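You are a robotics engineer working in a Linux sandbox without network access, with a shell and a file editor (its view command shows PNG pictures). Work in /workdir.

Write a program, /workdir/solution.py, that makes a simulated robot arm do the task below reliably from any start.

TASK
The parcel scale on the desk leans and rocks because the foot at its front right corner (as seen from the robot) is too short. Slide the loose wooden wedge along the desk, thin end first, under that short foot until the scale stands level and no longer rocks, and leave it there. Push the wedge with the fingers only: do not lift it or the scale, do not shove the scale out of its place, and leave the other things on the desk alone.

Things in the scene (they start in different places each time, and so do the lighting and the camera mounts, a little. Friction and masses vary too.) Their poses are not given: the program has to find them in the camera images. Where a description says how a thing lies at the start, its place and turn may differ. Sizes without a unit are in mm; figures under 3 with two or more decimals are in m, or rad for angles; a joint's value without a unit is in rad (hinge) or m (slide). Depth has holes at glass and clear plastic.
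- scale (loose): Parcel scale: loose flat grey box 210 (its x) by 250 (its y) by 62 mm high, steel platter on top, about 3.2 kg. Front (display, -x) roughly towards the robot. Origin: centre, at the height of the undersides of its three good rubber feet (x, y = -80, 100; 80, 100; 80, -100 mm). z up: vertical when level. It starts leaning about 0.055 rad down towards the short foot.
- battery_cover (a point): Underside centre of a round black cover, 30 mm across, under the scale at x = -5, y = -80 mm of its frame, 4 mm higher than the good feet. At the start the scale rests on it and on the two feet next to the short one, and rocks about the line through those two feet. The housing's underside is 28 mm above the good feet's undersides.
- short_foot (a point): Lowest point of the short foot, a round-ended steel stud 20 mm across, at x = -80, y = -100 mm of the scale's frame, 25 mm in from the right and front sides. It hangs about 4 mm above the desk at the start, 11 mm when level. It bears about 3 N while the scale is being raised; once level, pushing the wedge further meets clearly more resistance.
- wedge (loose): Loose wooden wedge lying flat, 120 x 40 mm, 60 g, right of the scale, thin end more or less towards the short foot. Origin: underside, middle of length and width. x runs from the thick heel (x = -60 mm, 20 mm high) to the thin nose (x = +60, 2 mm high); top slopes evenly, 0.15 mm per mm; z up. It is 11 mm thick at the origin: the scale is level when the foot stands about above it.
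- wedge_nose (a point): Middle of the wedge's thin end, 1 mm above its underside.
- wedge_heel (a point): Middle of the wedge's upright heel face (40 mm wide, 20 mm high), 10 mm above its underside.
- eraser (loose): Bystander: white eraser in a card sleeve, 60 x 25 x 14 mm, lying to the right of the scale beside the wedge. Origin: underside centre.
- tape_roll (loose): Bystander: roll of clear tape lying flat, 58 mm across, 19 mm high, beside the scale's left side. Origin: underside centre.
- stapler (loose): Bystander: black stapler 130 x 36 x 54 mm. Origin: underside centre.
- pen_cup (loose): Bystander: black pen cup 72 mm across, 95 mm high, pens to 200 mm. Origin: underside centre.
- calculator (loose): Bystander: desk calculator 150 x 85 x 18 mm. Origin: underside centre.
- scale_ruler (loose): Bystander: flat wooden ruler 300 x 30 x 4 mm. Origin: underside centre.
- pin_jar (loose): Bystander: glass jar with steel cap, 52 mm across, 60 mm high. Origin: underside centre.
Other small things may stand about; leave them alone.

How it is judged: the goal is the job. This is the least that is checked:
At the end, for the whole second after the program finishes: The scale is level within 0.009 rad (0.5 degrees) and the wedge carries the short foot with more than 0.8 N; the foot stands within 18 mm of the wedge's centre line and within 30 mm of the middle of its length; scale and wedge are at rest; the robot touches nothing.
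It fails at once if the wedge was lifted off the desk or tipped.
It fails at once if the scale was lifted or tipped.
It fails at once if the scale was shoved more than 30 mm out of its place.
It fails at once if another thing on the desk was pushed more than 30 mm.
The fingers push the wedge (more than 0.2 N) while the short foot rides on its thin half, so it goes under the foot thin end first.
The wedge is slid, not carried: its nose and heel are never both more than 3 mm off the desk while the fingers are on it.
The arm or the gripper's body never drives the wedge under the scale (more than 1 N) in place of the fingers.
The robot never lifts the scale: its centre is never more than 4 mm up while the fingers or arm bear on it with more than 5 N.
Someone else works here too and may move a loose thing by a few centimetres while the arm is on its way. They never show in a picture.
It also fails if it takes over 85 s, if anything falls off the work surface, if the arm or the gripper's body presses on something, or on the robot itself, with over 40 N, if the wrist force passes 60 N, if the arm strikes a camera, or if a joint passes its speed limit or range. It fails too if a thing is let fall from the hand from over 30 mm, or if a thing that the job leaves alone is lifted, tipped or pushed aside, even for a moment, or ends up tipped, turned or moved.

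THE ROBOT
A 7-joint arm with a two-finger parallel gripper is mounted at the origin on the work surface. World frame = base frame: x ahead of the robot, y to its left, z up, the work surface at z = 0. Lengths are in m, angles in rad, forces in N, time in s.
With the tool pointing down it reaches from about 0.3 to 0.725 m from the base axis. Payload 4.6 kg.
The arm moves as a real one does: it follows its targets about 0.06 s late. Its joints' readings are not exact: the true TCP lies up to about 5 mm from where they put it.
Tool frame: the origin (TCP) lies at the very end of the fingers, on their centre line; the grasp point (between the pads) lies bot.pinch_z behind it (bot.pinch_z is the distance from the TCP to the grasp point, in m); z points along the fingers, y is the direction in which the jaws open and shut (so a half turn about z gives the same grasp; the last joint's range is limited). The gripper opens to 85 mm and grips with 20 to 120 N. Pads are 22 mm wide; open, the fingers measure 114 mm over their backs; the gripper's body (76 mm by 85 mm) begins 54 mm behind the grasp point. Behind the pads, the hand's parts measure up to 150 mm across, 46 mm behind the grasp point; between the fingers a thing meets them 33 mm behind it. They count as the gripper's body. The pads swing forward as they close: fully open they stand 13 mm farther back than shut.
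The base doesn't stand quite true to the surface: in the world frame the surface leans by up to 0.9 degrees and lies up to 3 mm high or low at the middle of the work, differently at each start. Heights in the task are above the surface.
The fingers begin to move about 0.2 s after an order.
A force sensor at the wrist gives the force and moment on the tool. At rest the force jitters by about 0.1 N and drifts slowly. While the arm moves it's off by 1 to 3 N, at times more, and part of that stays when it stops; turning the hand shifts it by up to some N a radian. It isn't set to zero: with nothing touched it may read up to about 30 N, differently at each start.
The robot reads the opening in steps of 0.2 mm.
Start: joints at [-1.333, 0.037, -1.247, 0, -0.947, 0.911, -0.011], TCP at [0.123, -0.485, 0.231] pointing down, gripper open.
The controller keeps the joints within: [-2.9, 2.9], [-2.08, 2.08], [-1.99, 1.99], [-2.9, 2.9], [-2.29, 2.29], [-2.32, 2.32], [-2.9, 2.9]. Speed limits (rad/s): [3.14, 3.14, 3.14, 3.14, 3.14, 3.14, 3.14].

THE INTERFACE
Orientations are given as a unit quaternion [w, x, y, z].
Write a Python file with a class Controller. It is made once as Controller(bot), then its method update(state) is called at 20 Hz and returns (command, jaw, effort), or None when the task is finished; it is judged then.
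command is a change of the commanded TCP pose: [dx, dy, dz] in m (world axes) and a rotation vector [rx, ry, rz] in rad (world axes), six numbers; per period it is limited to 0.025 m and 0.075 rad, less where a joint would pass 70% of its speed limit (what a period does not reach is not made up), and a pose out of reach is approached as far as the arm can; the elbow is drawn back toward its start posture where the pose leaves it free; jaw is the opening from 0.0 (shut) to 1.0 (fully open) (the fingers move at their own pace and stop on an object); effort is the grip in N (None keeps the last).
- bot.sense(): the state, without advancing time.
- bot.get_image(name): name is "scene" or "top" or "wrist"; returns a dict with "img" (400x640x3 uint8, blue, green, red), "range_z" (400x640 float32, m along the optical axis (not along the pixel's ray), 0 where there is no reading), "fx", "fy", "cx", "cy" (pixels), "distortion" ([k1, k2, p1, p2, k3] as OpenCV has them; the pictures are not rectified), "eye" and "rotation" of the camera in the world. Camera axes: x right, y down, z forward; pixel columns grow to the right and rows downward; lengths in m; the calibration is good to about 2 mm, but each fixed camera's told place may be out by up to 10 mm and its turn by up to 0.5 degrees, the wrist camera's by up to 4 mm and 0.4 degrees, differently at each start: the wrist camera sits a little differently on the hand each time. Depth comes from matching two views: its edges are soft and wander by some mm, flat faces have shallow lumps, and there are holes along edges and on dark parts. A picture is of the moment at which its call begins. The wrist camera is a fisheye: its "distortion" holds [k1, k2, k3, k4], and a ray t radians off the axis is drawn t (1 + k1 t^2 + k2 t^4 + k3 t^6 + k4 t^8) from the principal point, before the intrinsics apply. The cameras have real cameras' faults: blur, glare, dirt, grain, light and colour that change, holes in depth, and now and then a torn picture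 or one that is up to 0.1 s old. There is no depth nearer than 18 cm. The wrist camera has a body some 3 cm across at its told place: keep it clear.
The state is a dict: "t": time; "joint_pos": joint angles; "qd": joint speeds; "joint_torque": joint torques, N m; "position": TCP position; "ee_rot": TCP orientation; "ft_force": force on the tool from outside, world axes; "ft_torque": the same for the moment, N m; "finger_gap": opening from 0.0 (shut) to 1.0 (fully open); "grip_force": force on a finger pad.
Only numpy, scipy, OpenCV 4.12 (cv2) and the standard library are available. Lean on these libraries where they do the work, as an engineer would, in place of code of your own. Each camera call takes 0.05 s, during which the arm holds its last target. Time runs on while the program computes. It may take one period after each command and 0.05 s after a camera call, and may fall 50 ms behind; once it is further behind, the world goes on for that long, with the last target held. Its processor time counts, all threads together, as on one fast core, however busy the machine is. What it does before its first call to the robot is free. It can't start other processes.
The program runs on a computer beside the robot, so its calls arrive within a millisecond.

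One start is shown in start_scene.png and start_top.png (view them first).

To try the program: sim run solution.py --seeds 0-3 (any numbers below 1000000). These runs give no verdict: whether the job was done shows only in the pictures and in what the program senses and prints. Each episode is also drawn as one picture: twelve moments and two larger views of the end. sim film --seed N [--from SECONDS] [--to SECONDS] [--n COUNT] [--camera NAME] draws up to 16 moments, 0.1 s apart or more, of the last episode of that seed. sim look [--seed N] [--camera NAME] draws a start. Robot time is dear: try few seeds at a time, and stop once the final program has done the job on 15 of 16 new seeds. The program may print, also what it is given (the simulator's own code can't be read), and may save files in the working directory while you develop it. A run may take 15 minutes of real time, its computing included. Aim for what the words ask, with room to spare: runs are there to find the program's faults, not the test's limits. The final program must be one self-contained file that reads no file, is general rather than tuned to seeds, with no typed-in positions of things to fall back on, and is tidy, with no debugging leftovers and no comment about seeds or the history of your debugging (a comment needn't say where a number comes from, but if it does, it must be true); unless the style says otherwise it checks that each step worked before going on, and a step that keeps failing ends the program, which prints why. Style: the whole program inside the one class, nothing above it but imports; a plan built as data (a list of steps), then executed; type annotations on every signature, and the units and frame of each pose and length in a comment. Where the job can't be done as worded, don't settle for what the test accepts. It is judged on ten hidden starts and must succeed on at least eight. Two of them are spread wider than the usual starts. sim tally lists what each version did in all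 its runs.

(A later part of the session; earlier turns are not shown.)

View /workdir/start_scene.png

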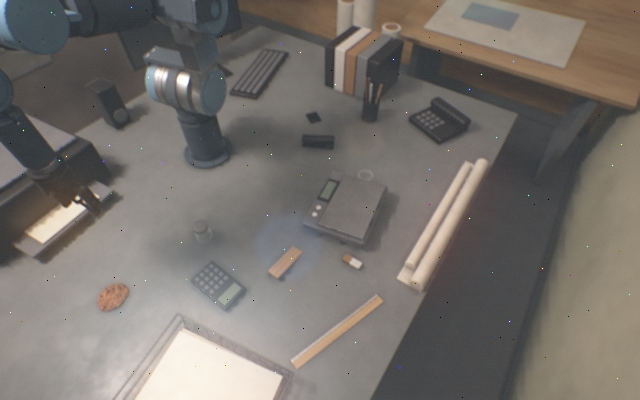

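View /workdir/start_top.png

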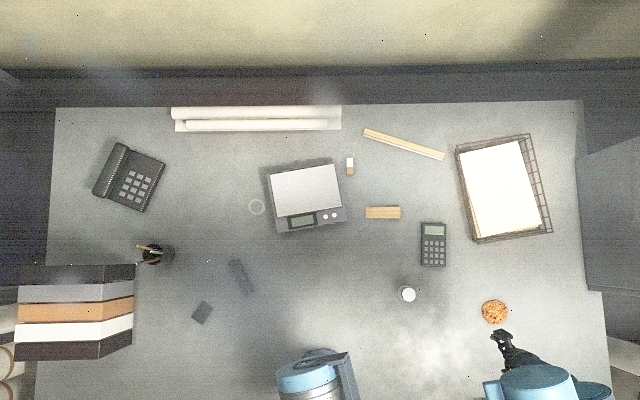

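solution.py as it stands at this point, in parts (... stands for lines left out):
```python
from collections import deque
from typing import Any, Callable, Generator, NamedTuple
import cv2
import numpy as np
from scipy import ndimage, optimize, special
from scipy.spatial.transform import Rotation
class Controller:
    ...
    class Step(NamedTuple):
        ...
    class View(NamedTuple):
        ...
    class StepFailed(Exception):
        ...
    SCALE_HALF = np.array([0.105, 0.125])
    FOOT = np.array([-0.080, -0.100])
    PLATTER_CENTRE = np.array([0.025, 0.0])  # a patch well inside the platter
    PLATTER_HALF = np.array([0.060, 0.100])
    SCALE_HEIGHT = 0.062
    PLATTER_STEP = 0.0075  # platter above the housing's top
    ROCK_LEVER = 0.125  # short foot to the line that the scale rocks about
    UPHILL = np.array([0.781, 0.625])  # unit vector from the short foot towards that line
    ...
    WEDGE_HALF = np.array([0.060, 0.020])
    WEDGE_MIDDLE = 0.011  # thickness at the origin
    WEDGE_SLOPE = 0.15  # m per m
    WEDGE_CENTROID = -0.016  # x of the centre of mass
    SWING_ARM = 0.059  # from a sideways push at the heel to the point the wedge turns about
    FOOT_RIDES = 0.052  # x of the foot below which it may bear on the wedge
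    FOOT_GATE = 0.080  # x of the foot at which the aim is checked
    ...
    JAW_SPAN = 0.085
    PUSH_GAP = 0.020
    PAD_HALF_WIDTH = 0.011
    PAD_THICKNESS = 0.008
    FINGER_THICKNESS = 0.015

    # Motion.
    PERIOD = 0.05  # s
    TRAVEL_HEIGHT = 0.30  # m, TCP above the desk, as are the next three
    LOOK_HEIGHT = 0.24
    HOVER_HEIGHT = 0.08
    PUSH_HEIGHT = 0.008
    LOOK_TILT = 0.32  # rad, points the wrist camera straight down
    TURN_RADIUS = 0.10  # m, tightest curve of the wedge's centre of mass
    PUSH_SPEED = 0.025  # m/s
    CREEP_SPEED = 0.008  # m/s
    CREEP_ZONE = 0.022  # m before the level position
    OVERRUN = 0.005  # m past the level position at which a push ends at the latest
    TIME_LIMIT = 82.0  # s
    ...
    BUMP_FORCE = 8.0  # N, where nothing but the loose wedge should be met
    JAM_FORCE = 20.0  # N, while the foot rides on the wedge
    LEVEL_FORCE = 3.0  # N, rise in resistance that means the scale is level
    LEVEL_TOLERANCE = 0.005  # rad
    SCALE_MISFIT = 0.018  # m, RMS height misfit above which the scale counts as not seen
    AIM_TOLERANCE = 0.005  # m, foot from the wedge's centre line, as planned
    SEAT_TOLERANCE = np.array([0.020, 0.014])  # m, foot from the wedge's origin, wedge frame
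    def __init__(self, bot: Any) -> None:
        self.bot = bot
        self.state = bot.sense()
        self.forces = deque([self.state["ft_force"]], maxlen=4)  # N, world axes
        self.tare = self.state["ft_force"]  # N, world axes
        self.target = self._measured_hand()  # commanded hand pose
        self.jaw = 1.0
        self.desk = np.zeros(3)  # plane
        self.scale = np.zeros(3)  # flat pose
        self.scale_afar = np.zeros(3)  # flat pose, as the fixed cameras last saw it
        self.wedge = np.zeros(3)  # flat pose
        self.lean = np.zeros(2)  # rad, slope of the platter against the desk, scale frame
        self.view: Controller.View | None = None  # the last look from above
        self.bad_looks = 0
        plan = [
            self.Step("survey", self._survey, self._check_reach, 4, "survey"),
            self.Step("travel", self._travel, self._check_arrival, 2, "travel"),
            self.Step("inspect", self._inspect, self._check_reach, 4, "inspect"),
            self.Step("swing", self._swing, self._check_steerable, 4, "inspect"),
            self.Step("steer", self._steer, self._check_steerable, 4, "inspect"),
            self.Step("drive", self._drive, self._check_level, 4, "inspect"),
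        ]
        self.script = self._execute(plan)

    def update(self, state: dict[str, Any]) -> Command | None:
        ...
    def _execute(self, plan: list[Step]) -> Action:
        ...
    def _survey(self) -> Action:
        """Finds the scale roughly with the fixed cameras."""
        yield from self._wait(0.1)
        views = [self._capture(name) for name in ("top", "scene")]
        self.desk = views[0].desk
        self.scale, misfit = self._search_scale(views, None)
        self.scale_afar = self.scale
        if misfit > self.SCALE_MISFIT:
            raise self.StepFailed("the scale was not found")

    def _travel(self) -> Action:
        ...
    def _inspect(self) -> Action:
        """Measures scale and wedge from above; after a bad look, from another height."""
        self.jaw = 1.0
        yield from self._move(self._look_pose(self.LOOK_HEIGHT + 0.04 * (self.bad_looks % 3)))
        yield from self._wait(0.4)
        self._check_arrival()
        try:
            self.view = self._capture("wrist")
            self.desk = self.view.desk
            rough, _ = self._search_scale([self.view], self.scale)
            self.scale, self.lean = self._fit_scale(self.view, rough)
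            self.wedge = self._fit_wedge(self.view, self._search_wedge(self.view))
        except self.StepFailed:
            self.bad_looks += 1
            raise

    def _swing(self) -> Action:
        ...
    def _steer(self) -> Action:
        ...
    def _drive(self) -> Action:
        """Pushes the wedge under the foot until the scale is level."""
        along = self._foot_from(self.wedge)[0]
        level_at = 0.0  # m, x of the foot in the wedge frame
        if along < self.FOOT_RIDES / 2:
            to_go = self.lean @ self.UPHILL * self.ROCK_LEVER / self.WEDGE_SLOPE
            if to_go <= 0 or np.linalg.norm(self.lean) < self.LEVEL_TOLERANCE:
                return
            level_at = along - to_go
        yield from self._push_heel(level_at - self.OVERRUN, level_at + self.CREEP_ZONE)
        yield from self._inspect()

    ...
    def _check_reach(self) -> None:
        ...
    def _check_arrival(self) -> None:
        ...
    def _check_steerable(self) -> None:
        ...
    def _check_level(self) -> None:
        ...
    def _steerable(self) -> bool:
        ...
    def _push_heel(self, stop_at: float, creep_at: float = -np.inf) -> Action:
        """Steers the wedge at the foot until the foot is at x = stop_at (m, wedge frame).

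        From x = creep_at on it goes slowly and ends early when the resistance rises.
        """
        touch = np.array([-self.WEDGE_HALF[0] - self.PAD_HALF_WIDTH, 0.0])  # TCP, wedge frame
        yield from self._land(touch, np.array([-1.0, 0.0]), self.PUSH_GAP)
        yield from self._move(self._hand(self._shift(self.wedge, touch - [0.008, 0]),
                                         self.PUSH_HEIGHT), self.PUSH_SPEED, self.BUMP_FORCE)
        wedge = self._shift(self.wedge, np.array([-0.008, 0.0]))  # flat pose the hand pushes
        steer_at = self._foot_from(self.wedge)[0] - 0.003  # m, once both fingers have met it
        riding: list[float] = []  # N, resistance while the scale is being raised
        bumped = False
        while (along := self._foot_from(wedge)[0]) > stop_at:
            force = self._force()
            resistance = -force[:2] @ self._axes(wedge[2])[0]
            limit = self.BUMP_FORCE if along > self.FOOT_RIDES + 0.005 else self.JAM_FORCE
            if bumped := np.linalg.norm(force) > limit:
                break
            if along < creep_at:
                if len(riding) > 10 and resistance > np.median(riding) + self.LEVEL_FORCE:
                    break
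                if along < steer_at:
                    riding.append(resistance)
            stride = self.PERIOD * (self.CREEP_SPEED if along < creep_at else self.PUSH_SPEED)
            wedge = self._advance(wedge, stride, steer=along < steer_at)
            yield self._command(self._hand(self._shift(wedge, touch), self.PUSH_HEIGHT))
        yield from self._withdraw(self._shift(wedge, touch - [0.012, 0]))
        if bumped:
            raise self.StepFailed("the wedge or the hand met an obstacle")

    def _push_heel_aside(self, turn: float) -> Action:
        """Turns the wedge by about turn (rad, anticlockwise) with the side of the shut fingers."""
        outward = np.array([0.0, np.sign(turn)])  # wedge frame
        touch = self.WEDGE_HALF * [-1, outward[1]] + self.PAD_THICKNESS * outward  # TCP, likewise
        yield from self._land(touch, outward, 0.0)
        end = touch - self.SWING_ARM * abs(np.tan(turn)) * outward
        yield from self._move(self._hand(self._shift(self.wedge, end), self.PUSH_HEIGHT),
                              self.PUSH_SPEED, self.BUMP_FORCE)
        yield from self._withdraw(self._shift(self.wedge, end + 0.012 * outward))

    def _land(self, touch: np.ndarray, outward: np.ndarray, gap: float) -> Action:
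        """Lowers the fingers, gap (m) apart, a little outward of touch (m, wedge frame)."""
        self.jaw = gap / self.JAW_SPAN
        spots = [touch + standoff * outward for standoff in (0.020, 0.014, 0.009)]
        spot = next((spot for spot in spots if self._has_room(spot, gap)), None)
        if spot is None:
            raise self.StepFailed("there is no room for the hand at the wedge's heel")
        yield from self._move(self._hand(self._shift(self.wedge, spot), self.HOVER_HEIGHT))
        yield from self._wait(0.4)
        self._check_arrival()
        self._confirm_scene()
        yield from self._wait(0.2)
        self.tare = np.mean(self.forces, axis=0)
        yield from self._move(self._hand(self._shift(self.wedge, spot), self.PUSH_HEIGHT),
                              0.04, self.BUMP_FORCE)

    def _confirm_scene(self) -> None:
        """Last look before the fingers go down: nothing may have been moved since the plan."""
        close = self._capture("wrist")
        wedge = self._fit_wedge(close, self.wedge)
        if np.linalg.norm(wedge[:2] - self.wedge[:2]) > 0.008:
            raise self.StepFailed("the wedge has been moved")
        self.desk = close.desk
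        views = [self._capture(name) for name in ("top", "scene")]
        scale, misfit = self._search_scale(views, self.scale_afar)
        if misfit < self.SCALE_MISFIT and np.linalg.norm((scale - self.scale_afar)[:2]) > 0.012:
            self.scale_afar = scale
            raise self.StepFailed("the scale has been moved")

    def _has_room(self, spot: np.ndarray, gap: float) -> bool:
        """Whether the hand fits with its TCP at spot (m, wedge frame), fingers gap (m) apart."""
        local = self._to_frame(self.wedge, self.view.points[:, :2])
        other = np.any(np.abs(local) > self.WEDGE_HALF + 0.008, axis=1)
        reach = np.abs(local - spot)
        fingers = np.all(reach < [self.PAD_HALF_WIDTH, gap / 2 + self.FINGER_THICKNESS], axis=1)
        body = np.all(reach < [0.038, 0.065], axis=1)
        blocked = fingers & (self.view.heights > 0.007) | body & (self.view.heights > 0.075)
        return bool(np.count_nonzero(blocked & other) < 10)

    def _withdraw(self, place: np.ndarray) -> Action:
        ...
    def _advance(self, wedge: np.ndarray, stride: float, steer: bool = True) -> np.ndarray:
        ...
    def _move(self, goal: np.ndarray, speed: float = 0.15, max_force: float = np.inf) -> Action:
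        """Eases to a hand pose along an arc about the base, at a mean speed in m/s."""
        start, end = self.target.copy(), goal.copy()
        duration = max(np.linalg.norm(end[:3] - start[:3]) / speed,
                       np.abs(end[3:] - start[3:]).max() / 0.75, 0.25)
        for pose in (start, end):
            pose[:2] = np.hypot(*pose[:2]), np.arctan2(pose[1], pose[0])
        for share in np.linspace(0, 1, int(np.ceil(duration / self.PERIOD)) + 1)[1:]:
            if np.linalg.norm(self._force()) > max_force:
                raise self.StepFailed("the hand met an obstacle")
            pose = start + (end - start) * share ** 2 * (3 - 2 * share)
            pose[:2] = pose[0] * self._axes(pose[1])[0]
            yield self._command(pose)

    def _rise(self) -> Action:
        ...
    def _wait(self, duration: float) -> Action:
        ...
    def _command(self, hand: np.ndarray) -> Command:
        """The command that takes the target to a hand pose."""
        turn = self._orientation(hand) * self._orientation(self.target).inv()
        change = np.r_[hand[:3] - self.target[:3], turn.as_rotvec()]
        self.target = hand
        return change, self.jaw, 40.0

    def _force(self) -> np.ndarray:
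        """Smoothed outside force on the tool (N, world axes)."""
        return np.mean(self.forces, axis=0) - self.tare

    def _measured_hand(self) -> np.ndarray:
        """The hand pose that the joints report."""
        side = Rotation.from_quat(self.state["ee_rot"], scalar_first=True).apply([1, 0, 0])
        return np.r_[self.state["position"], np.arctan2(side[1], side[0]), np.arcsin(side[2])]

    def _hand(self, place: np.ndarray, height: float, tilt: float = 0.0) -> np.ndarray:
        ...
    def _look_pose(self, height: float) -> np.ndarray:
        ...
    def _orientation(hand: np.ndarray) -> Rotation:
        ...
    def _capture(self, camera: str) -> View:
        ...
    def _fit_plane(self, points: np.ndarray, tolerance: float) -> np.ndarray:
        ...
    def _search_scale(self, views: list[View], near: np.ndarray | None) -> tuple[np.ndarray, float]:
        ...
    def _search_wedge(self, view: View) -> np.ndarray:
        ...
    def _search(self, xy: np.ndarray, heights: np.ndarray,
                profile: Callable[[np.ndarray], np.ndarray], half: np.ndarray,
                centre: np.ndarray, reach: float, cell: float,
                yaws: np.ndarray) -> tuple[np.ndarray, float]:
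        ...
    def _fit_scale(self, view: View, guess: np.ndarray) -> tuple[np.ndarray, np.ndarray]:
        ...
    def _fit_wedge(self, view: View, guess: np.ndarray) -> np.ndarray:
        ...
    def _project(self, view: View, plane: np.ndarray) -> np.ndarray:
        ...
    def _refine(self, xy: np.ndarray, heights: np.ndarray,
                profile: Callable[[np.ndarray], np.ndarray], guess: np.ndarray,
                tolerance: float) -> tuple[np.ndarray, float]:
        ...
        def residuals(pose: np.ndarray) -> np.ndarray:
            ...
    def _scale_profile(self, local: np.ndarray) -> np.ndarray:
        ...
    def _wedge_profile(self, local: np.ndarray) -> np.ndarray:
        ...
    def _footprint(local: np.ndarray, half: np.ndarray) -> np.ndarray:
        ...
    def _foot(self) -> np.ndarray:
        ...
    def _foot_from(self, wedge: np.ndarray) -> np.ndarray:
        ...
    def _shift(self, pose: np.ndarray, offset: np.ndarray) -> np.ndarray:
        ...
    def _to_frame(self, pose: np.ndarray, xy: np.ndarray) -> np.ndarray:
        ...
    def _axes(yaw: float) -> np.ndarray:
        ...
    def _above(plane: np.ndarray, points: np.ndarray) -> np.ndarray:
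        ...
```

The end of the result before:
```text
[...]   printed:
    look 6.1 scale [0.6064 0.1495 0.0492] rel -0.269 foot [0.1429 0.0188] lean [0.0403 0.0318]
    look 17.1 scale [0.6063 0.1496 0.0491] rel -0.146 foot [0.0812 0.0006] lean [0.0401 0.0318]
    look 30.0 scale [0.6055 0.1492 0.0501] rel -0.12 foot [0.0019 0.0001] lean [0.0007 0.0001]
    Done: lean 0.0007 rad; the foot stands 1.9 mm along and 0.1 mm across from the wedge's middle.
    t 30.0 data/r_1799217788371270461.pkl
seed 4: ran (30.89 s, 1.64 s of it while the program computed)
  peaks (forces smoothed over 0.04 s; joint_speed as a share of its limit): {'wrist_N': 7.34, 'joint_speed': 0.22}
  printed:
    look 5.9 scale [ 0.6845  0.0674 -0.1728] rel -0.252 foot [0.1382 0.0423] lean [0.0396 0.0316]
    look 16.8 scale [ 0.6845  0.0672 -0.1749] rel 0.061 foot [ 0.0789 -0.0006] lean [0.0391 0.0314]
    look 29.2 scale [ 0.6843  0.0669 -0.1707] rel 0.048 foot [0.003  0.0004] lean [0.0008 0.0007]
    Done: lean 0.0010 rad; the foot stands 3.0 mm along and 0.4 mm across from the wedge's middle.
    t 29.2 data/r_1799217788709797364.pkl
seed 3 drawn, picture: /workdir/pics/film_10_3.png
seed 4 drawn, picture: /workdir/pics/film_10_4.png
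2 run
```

```bash
cd /workdir; cat > plot.py <<'E'
import pickle,glob,sys,numpy as np,cv2
n=int(sys.argv[1]);ims=[]
for f in sorted(glob.glob('data/r_*'))[-n:]:
    d=pickle.load(open(f,'rb'));im=np.full((260,900,3),255,'u1')
    X=lambda a:int(880-(a+.02)*4500);Y=lambda F:int(190-F*16)
    for F in range(-4,12,2): cv2.line(im,(0,Y(F)),(900,Y(F)),(220,)*3);cv2.putText(im,str(F),(0,Y(F)),0,.4,(0,0,0))
    for a in range(-20,170,10): cv2.line(im,(X(a/1e3),0),(X(a/1e3),260),(220,)*3);cv2.putText(im,str(a),(X(a/1e3),255),0,.4,(0,0,0))
    for tag in {l[1] for l in d['log'] if l[1].startswith('push')}:
        L=[l for l in d['log'] if l[1]==tag and l[2][2]<.025]
        if not L: continue
        u=np.array([[np.cos(l[4][3]),np.sin(l[4][3])] for l in L]);a=np.array([(l[6]-l[2][:2])@v-.071 for l,v in zip(L,u)])
        k=np.argmin(a)+4;F=np.array([l[3] for l in L])
        for val,col in((F[:,2],(255,150,0)),(-(F[:,:2]*u).sum(1),(0,0,255))):
            cv2.polylines(im,[np.array([[X(x),Y(y)] for x,y in zip(a[:k],val[:k])])],False,col)
    cv2.putText(im,f[-12:],(30,15),0,.5,(0,0,0));ims.append(im)
if len(ims)%2: ims.append(ims[0]*0)
cv2.imwrite('a.png',np.vstack([np.hstack(ims[i:i+2]) for i in range(0,len(ims),2)]))
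E
python3 plot.py 2
```

View /workdir/a.png

View /workdir/pics/film_10_4.png

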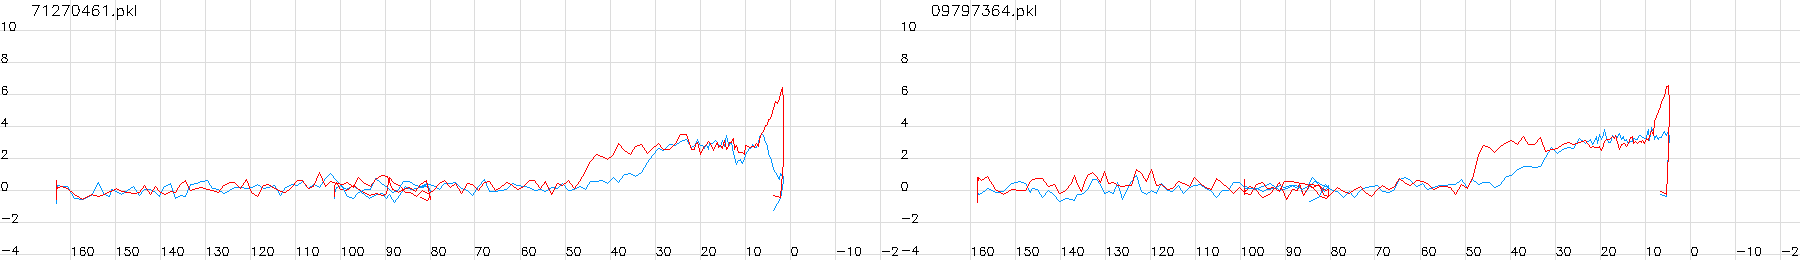

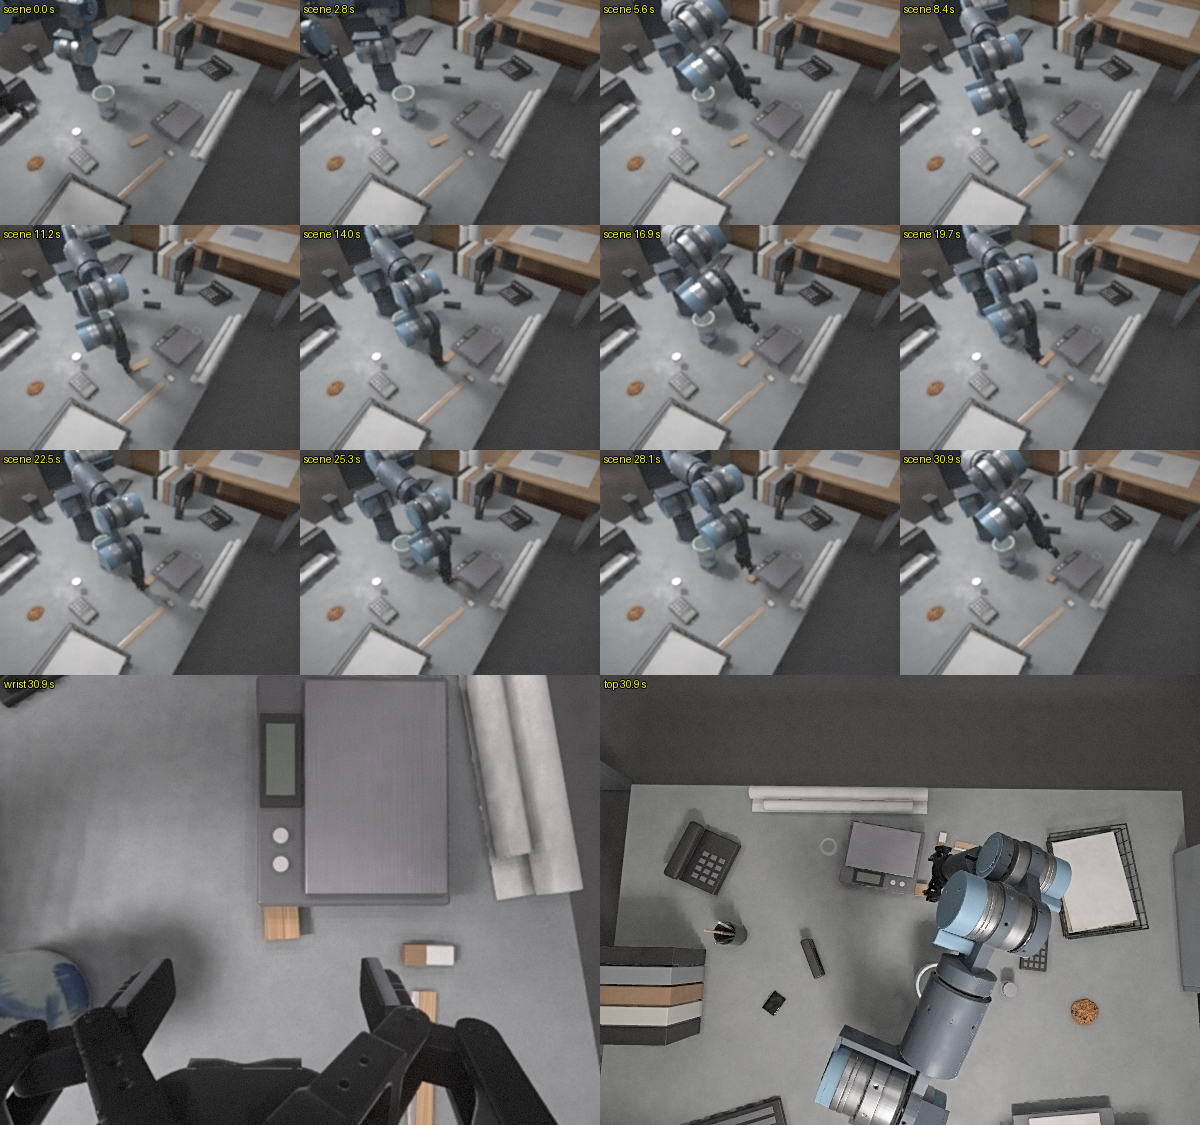

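```bash
cd /workdir; sim run dev.py --seeds 6-13 | grep -v drawn; python3 plot.py 8
```

View /workdir/a.png

```text
seed 6: ran (31.37 s, 1.67 s of it while the program computed)
  peaks (forces smoothed over 0.04 s; joint_speed as a share of its limit): {'wrist_N': 6.02, 'joint_speed': 0.21}
  printed:
    look 6.2 scale [ 0.4919  0.2054 -0.0428] rel -0.145 foot [0.1309 0.0451] lean [0.0405 0.0322]
    look 16.9 scale [ 0.4918  0.2056 -0.0416] rel 0.206 foot [ 0.0801 -0.0004] lean [0.0406 0.0318]
    look 29.6 scale [ 0.4914  0.2048 -0.042 ] rel 0.203 foot [0.001  0.0008] lean [0.0001 0.0005]
    Done: lean 0.0006 rad; the foot stands 1.0 mm along and 0.8 mm across from the wedge's middle.
    t 29.6 data/r_1799217875305696878.pkl
seed 7: ran (31.17 s, 1.77 s of it while the program computed)
  peaks (forces smoothed over 0.04 s; joint_speed as a share of its limit): {'wrist_N': 6.26, 'joint_speed': 0.19}
  printed:
    look 5.9 scale [ 0.6024  0.2668 -0.1084] rel 0.26 foot [ 0.1222 -0.0413] lean [0.0408 0.0321]
    look 16.3 scale [ 0.6026  0.2667 -0.1093] rel -0.079 foot [0.0813 0.0001] lean [0.0409 0.0324]
    look 29.4 scale [ 0.602   0.2662 -0.11  ] rel -0.078 foot [0.     0.0014] lean [ 0.0002 -0.0002]
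    Done: lean 0.0002 rad; the foot stands 0.0 mm along and 1.4 mm across from the wedge's middle.
    t 29.4 data/r_1799217879290126217.pkl
seed 8: ran (31.82 s, 1.68 s of it while the program computed)
  peaks (forces smoothed over 0.04 s; joint_speed as a share of its limit): {'wrist_N': 6.54, 'joint_speed': 0.19}
  printed:
    look 6.3 scale [0.6368 0.3107 0.1369] rel -0.099 foot [0.141  0.0338] lean [0.0408 0.0322]
    look 17.4 scale [0.6373 0.311  0.1348] rel 0.131 foot [0.081 0.001] lean [0.0404 0.0322]
    look 30.2 scale [0.6368 0.3102 0.1396] rel 0.143 foot [0.0014 0.0014] lean [ 0.0007 -0.    ]
    Done: lean 0.0007 rad; the foot stands 1.4 mm along and 1.4 mm across from the wedge's middle.
    t 30.2 data/r_1799217880258152918.pkl
seed 9: ran (31.04 s, 1.69 s of it while the program computed)
  peaks (forces smoothed over 0.04 s; joint_speed as a share of its limit): {'wrist_N': 6.31, 'joint_speed': 0.23}
  printed:
    look 6.4 scale [0.6807 0.0711 0.1346] rel 0.337 foot [ 0.1253 -0.0303] lean [0.0408 0.0325]
    look 16.8 scale [0.6807 0.071  0.1392] rel 0.101 foot [ 0.0775 -0.0006] lean [0.0406 0.0319]
    look 29.4 scale [0.6808 0.0704 0.1362] rel 0.098 foot [-0.0001  0.0008] lean [-0.0001 -0.0004]
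    Done: lean 0.0004 rad; the foot stands -0.1 mm along and 0.8 mm across from the wedge's middle.
    t 29.4 data/r_1799217878433179132.pkl
seed 10: ran (31.96 s, 1.76 s of it while the program computed)
  peaks (forces smoothed over 0.04 s; joint_speed as a share of its limit): {'wrist_N': 5.43, 'joint_speed': 0.24}
  printed:
    look 5.9 scale [ 0.5781  0.0194 -0.1433] rel 0.284 foot [ 0.1454 -0.0405] lean [0.041  0.0325]
    look 17.4 scale [ 0.578   0.0193 -0.1481] rel 0.02 foot [0.0807 0.0003] lean [0.041  0.0328]
    look 30.2 scale [ 0.5778  0.0187 -0.1435] rel 0.005 foot [0.0003 0.0008] lean [-0.0003 -0.0003]
    Done: lean 0.0004 rad; the foot stands 0.3 mm along and 0.8 mm across from the wedge's middle.
    t 30.2 data/r_1799217944977742290.pkl
seed 11: ran (30.93 s, 1.63 s of it while the program computed)
  peaks (forces smoothed over 0.04 s; joint_speed as a share of its limit): {'wrist_N': 6.27, 'joint_speed': 0.22}
  printed:
    look 5.8 scale [ 0.6201  0.0967 -0.2021] rel -0.293 foot [0.1263 0.0213] lean [0.041  0.0327]
    look 16.0 scale [ 0.6203  0.0963 -0.2024] rel -0.128 foot [ 0.0823 -0.0008] lean [0.041  0.0327]
    look 29.2 scale [ 0.62    0.0964 -0.2012] rel -0.175 foot [0.0005 0.003 ] lean [0.0005 0.0003]
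    Done: lean 0.0006 rad; the foot stands 0.5 mm along and 3.0 mm across from the wedge's middle.
    t 29.2 data/r_1799217943755615962.pkl
seed 12: ran (31.17 s, 1.67 s of it while the program computed)
  peaks (forces smoothed over 0.04 s; joint_speed as a share of its limit): {'wrist_N': 8.1, 'joint_speed': 0.2}
  printed:
    look 5.9 scale [ 0.6328  0.2158 -0.132 ] rel -0.305 foot [0.1438 0.038 ] lean [0.0401 0.0314]
    look 17.1 scale [ 0.6329  0.2158 -0.133 ] rel -0.047 foot [ 0.0792 -0.0002] lean [0.0399 0.0316]
    look 29.4 scale [ 0.632   0.2151 -0.1263] rel -0.073 foot [0.0022 0.0015] lean [0.0017 0.0007]
    Done: lean 0.0018 rad; the foot stands 2.2 mm along and 1.5 mm across from the wedge's middle.
    t 29.4 data/r_1799217943587978988.pkl
seed 13: ran (30.63 s, 1.63 s of it while the program computed)
  peaks (forces smoothed over 0.04 s; joint_speed as a share of its limit): {'wrist_N': 5.87, 'joint_speed': 0.19}
  printed:
    look 5.9 scale [ 0.6083  0.2363 -0.0997] rel -0.392 foot [0.1253 0.0307] lean [0.0407 0.033 ]
    look 16.2 scale [ 0.6082  0.2356 -0.0972] rel -0.148 foot [ 0.0789 -0.0008] lean [0.0407 0.0322]
    look 28.9 scale [ 0.6078  0.2353 -0.0978] rel -0.189 foot [0.0003 0.0024] lean [-0.0003 -0.0004]
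    Done: lean 0.0005 rad; the foot stands 0.3 mm along and 2.4 mm across from the wedge's middle.
    t 28.9 data/r_1799217948973534010.pkl
8 run
```

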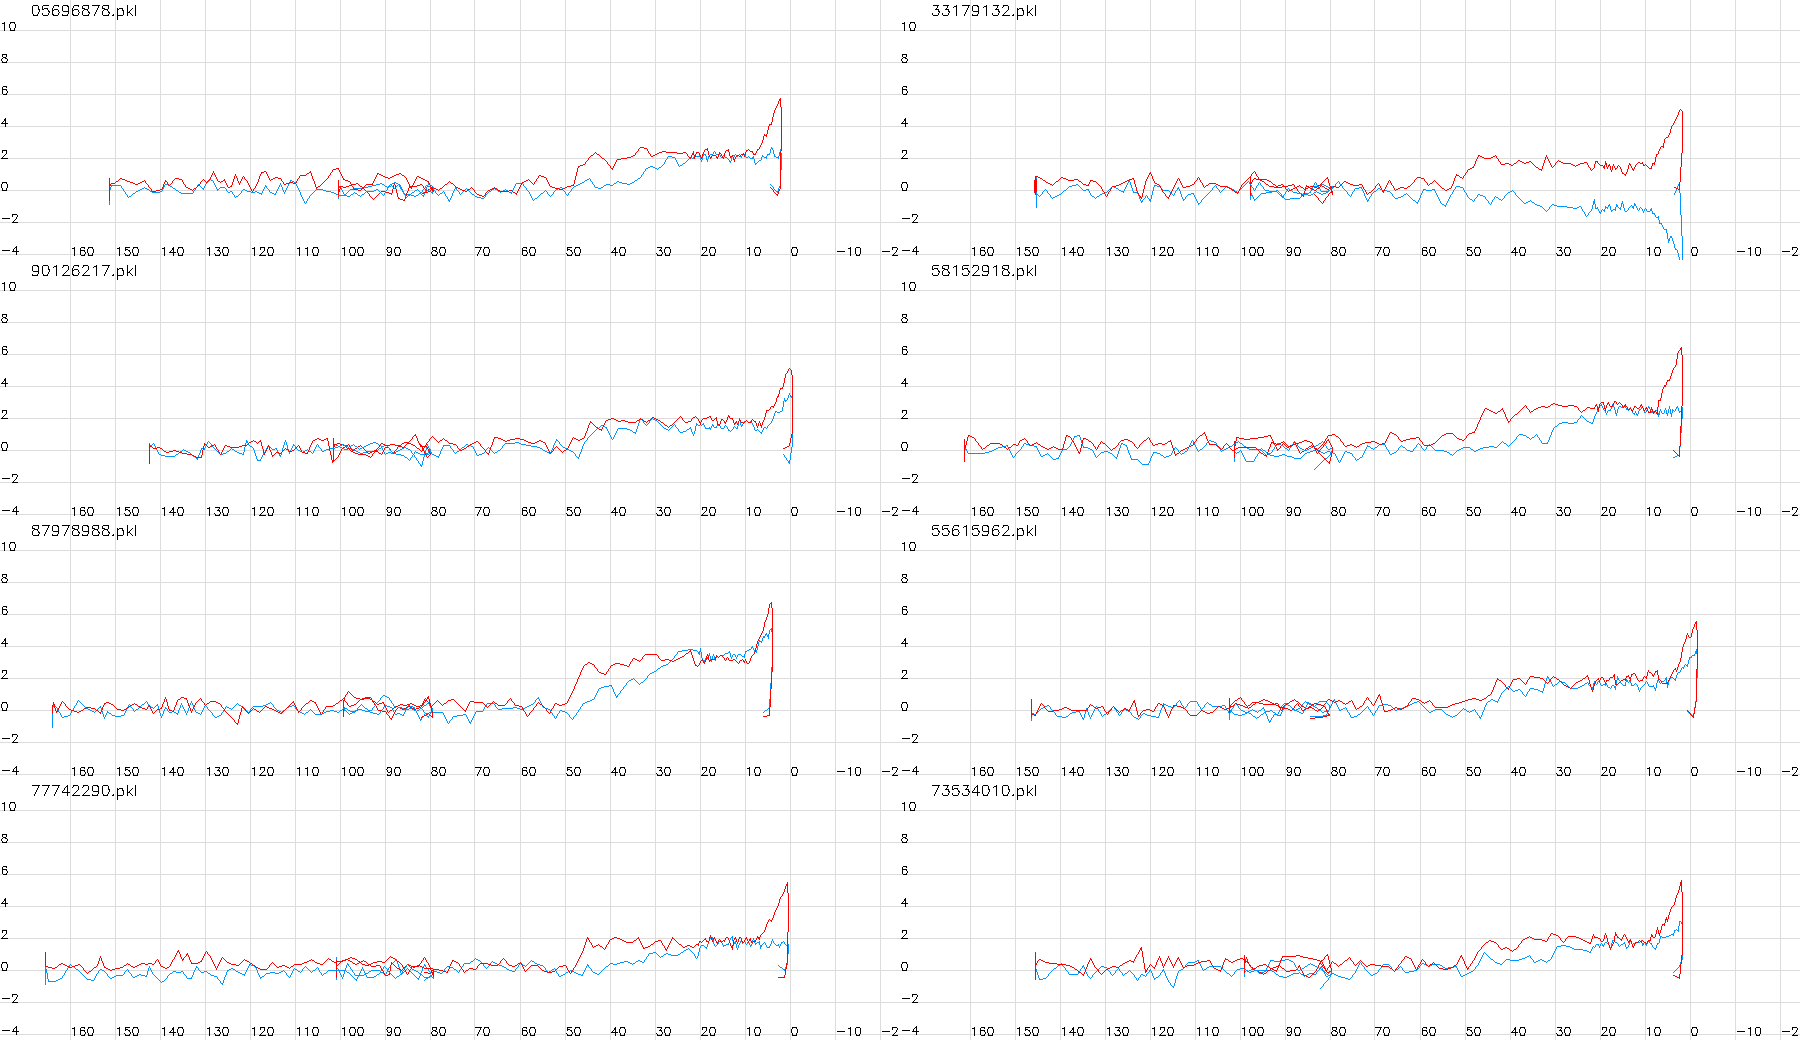

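```bash
cd /workdir; cat > dif.py <<'E'
import pickle,glob,sys,numpy as np,cv2
ims=[]
for f in sorted(glob.glob('data/r_*'))[-int(sys.argv[1]):]:
    d=pickle.load(open(f,'rb'));T=[r['img'] for n,r in d['shots'] if n=='top'];W=[d['shots'][l[0]][1]['img'] for l in d['looks']]
    g=lambda i:cv2.equalizeHist(cv2.cvtColor(cv2.GaussianBlur(i,(3,3),0),6))
    o=lambda a,b:np.dstack([g(a),g(a),g(b)])
    ims.append(np.hstack([cv2.resize(o(T[0],T[1])[90:330,180:500],(400,300)),cv2.resize(o(W[0],W[-1]),(480,300))]))
if len(ims)%2: ims.append(ims[0]*0)
cv2.imwrite('a.png',np.vstack([np.hstack(ims[i:i+2]) for i in range(0,len(ims),2)]))
E
python3 dif.py 10
```

View /workdir/a.png

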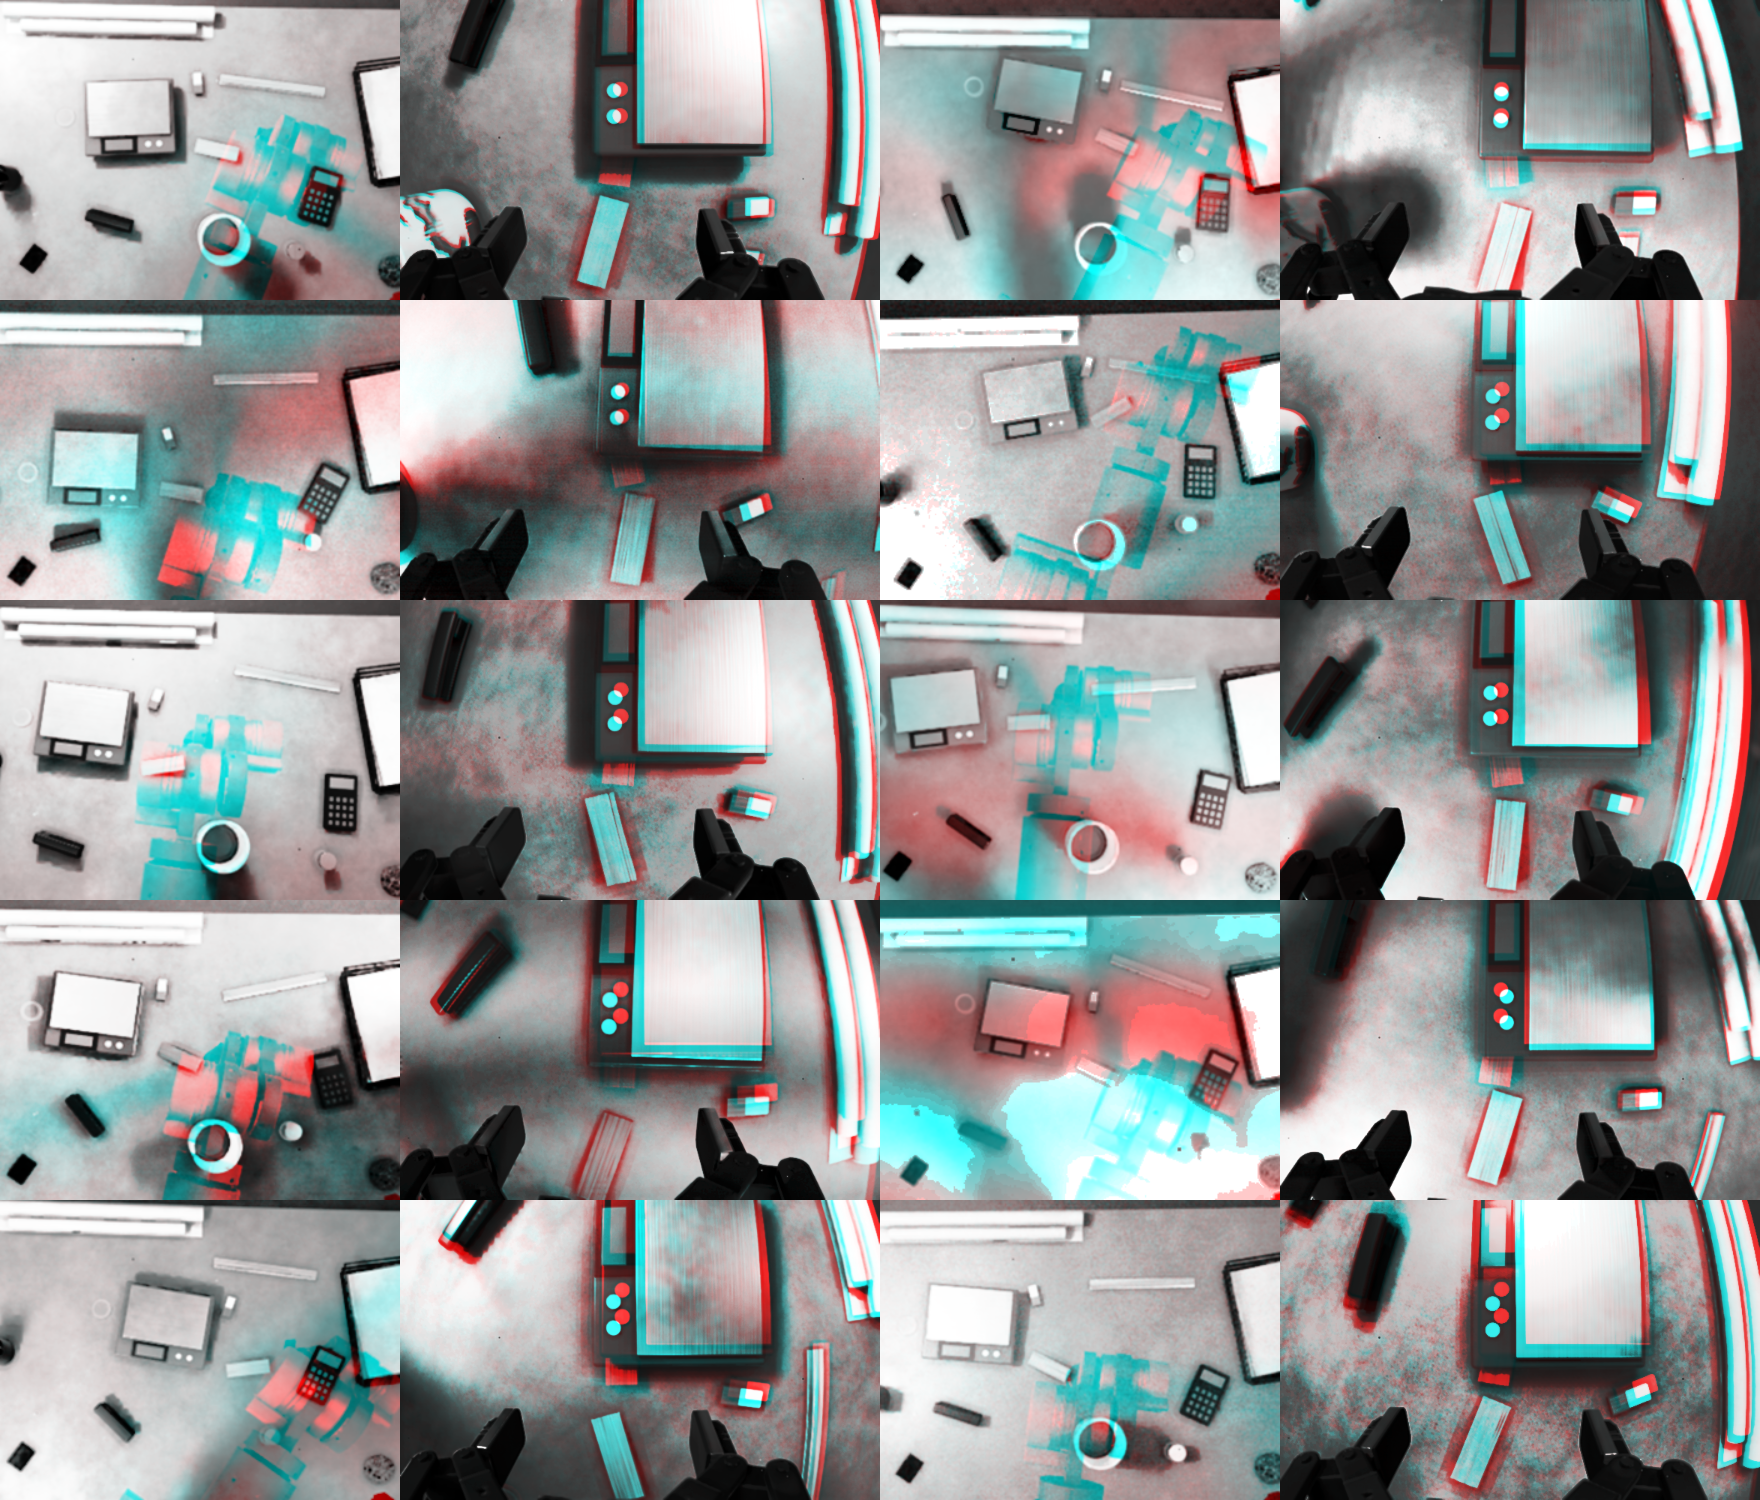

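```bash
cd /workdir; cat > p2.py <<'E'
exec(open('ed.py').read())
rep('''    TRAVEL_HEIGHT = 0.30  # m, TCP above the desk, as are the next three
    LOOK_HEIGHT = 0.24
    HOVER_HEIGHT = 0.08
    PUSH_HEIGHT = 0.008
''','''    TRAVEL_HEIGHT = 0.30  # m, TCP above the desk, as are the next four
    LOOK_HEIGHTS = (0.24, 0.30, 0.20, 0.35)
    HOVER_HEIGHT = 0.08
    SKIM_HEIGHT = 0.028
    PUSH_HEIGHT = 0.009
    SINK = 0.02  # m per m pushed under the foot, so that the fingers never drag the heel up
''')
rep('''        self.bad_looks = 0
''','''        self.bad_looks = 0
        self.riding: list[float] = []  # N, resistance felt while the scale is being raised
''')
rep('''        yield from self._move(self._look_pose(self.LOOK_HEIGHT + 0.04 * (self.bad_looks % 3)))
        yield from self._wait(0.4)
        self._check_arrival()
        try:
''','''        height = self.LOOK_HEIGHTS[self.bad_looks % len(self.LOOK_HEIGHTS)]
        yield from self._move(self._look_pose(height))
        yield from self._wait(0.4)
        try:
            self._check_arrival()
''')
rep('level_at = along - to_go','level_at = max(along - to_go, -self.OVERRUN)')
a=s.index('        yield from self._move(self._hand(self._shift(self.wedge, touch - [0.008, 0]),');b=s.index('    def _push_heel_aside')
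s=s[:a]+'''        wedge = self._shift(self.wedge, np.array([-0.008, 0.0]))  # flat pose the hand pushes
        height = self.PUSH_HEIGHT
        yield from self._move(self._hand(self._shift(wedge, touch), height), self.PUSH_SPEED,
                              self.BUMP_FORCE)
        met_at = self._foot_from(self.wedge)[0] - 0.003  # m, both fingers are on the heel by then
        bumped = False
        while (along := self._foot_from(wedge)[0]) > stop_at:
            loaded, creeping = along < self.FOOT_RIDES + 0.005, along < creep_at
            force = np.mean(self.forces, axis=0) - self.tare
            bumped = np.linalg.norm(force) > (self.JAM_FORCE if loaded else self.BUMP_FORCE)
            resistance = -force[:2] @ self._axes(wedge[2])[0]
            level = len(self.riding) > 10 and resistance > np.median(self.riding) + self.LEVEL_FORCE
            if bumped or (creeping and level):
                break
            if creeping and along < met_at:
                self.riding.append(resistance)
            stride = self.PERIOD * (self.CREEP_SPEED if creeping else self.PUSH_SPEED)
            height -= self.SINK * stride if loaded else 0.0
            wedge = self._advance(wedge, stride, steer=along < met_at)
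            yield self._command(self._hand(self._shift(wedge, touch), height))
        yield from self._withdraw(self._shift(wedge, touch - [0.012, 0]))
        if bumped:
            raise self.StepFailed("the wedge or the hand met an obstacle")

'''+s[b:]
a=s.index('        spot = next((spot');b=s.index('        views = [self._capture(name) for name in ("top", "scene")]\n        scale, misfit')
s=s[:a]+'''        spot = next((spot for spot in spots if self._has_room(self.view, spot, gap)), None)
        if spot is None:
            raise self.StepFailed("there is no room for the hand at the wedge's heel")
        place = self._shift(self.wedge, spot)
        yield from self._move(self._hand(place, self.HOVER_HEIGHT))
        yield from self._wait(0.4)
        self._check_arrival()
        self._confirm_scene(spot, gap)
        yield from self._wait(0.2)
        self.tare = np.mean(self.forces, axis=0)
        yield from self._move(self._hand(place, self.SKIM_HEIGHT), 0.05, self.BUMP_FORCE)
        yield from self._move(self._hand(place, self.PUSH_HEIGHT), 0.012, self.BUMP_FORCE)

    def _confirm_scene(self, spot: np.ndarray, gap: float) -> None:
        """Last look before the fingers, gap (m) apart, go down at spot (m, wedge frame)."""
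        close = self._capture("wrist")
        moved = self._to_frame(self.wedge, self._fit_wedge(close, self.wedge)[:2])
        if np.linalg.norm(moved) > 0.008:
            raise self.StepFailed("the wedge has been moved")
        if not self._has_room(close, spot, gap):
            raise self.StepFailed("something lies where the fingers should go down")
        self.desk = close.desk
'''+s[b:]
rep('def _has_room(self, spot','def _has_room(self, view: View, spot')
rep('self._to_frame(self.wedge, self.view.points[:, :2])','self._to_frame(self.wedge, view.points[:, :2])')
rep('fingers & (self.view.heights > 0.007) | body & (self.view.heights > 0.075)','fingers & (view.heights > 0.007) | body & (view.heights > 0.075)')
rep('np.linalg.norm(self._force()) > max_force','np.linalg.norm(self.forces[-1] - self.tare) > max_force')
rep('''    def _force(self) -> np.ndarray:
        """Smoothed outside force on the tool (N, world axes)."""
        return np.mean(self.forces, axis=0) - self.tare

''','')
rep('''        """Eases to a hand pose along an arc about the base, at a mean speed in m/s."""''','''        """Eases to a hand pose on an arc about the base: mean speed in m/s, force limit in N."""''')
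open('solution.py','w').write(s)
E
python3 p2.py
cat > stress.py <<'E'

_Dev=Controller
class Controller(_Dev):
    SIGN=SIGN_; did=False; stale=False; short=False
    def _swing(s):
        if not s.did:
            s.did=True
            al,ac=s._foot_from(s.wedge)
            yield from s._push_heel_aside(-np.sign(ac)*s.SIGN)
            yield from s._inspect()
            s.wedge=s.wedge+[0.022,-0.02,0.0]; print('stale wedge injected')
        yield from super()._swing()
    def _push_heel(s,stop,creep=-np.inf):
        if creep>-1 and not s.short: s.short=True; stop=0.013; print('short push injected')
        yield from super()._push_heel(stop,creep)
E
(cat solution.py hook.py; sed 's/SIGN_/0.5/' stress.py) > st.py; sim run st.py --seeds 12-14 | grep -v drawn; python3 plot.py 3
```

View /workdir/a.png

```text
seed 12: ran (68.9 s, 4.05 s of it while the program computed)
  peaks (forces smoothed over 0.04 s; joint_speed as a share of its limit): {'wrist_N': 6.34, 'joint_speed': 0.22}
  printed:
    look 5.9 scale [ 0.6328  0.2158 -0.132 ] rel -0.305 foot [0.1438 0.038 ] lean [0.0401 0.0314]
    swing -0.5
    look 16.6 scale [ 0.6328  0.2154 -0.1308] rel -0.794 foot [0.1124 0.0867] lean [0.0407 0.0314]
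    stale wedge injected
    Step 'steer' failed at 19.0 s: the wedge has been moved.
    look 21.1 scale [ 0.6327  0.2154 -0.1314] rel -0.793 foot [0.1118 0.0868] lean [0.0409 0.0315]
    look 32.9 scale [ 0.6326  0.2154 -0.1322] rel -0.288 foot [0.0772 0.0316] lean [0.0401 0.0321]
    Step 'steer' failed at 32.9 s: the wedge does not point at the foot.
    look 33.9 scale [ 0.6325  0.2153 -0.1281] rel -0.294 foot [0.0765 0.0315] lean [0.0402 0.0316]
    swing 0.3912655618348808
    look 43.6 scale [ 0.6328  0.2154 -0.1326] rel -0.015 foot [0.0827 0.018 ] lean [0.0401 0.0314]
    short push injected
    look 55.8 scale [ 0.6322  0.2155 -0.1309] rel 0.18 foot [0.0118 0.0011] lean [0.0077 0.0058]
    Step 'drive' failed at 55.8 s: the scale still leans by 0.0097 rad.
    look 56.9 scale [ 0.6323  0.2155 -0.1314] rel 0.175 foot [0.0121 0.0014] lean [0.008  0.0059]
    look 67.2 scale [ 0.6323  0.215  -0.1308] rel 0.148 foot [0.0013 0.0033] lean [0.0008 0.0005]
    Done: lean 0.0010 rad; the foot stands 1.3 mm along and 3.3 mm across from the wedge's middle.
    t 67.2 data/r_1799218180438050802.pkl
seed 13: ran (64.68 s, 3.77 s of it while the program computed)
  peaks (forces smoothed over 0.04 s; joint_speed as a share of its limit): {'wrist_N': 7.77, 'joint_speed': 0.35}
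  printed:
    look 5.9 scale [ 0.6083  0.2363 -0.0997] rel -0.392 foot [0.1253 0.0307] lean [0.0407 0.033 ]
    swing -0.5
    look 16.4 scale [ 0.6079  0.2357 -0.0983] rel -0.847 foot [0.1014 0.0692] lean [0.041  0.0328]
    stale wedge injected
    swing 0.6
    Step 'swing' failed at 16.4 s: there is no room for the hand at the wedge's heel.
    look 17.4 scale [ 0.6081  0.2357 -0.096 ] rel -0.853 foot [0.1012 0.069 ] lean [0.0416 0.033 ]
    swing 0.5987223679808567
    look 28.1 scale [ 0.608   0.2356 -0.0974] rel -0.348 foot [0.1273 0.025 ] lean [0.041  0.0329]
    look 39.2 scale [ 0.6078  0.2357 -0.0977] rel -0.146 foot [ 0.079  -0.0006] lean [0.0417 0.0328]
    short push injected
    look 51.4 scale [ 0.6075  0.2357 -0.0986] rel -0.181 foot [0.0124 0.0017] lean [0.0082 0.0067]
    Step 'drive' failed at 51.4 s: the scale still leans by 0.0106 rad.
    look 52.4 scale [ 0.6076  0.2355 -0.0981] rel -0.167 foot [0.0123 0.0007] lean [0.0084 0.0069]
    look 62.9 scale [ 0.6073  0.2353 -0.0953] rel -0.148 foot [0.0003 0.0004] lean [0.0002 0.0001]
    Done: lean 0.0002 rad; the foot stands 0.3 mm along and 0.4 mm across from the wedge's middle.
    t 62.9 data/r_1799218170667488187.pkl
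seed 14: ran (58.61 s, 3.36 s of it while the program computed)
  peaks (forces smoothed over 0.04 s; joint_speed as a share of its limit): {'wrist_N': 7.13, 'joint_speed': 0.26}
  printed:
    look 6.3 scale [0.5376 0.0414 0.1731] rel 0.179 foot [ 0.1386 -0.0167] lean [0.0404 0.0321]
    swing 0.5
    look 16.8 scale [0.5377 0.0411 0.1748] rel 0.559 foot [ 0.1218 -0.0564] lean [0.0404 0.0319]
    stale wedge injected
    Step 'steer' failed at 19.4 s: the wedge has been moved.
    look 21.5 scale [0.5378 0.041  0.1768] rel 0.56 foot [ 0.1212 -0.0569] lean [0.0407 0.0319]
    look 32.8 scale [0.5378 0.0412 0.175 ] rel 0.084 foot [ 0.0811 -0.0001] lean [0.0407 0.0322]
    short push injected
    look 45.0 scale [0.5375 0.0409 0.1733] rel 0.102 foot [0.0137 0.0003] lean [0.0089 0.0071]
    Step 'drive' failed at 45.0 s: the scale still leans by 0.0114 rad.
    look 46.0 scale [0.5375 0.0409 0.1771] rel 0.095 foot [0.0135 0.0001] lean [0.009 0.007]
    look 56.9 scale [0.5373 0.0411 0.175 ] rel 0.098 foot [0.0011 0.0006] lean [-0.0003  0.0005]
    Done: lean 0.0006 rad; the foot stands 1.1 mm along and 0.6 mm across from the wedge's middle.
    t 56.9 data/r_1799218168036515503.pkl
3 run
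```

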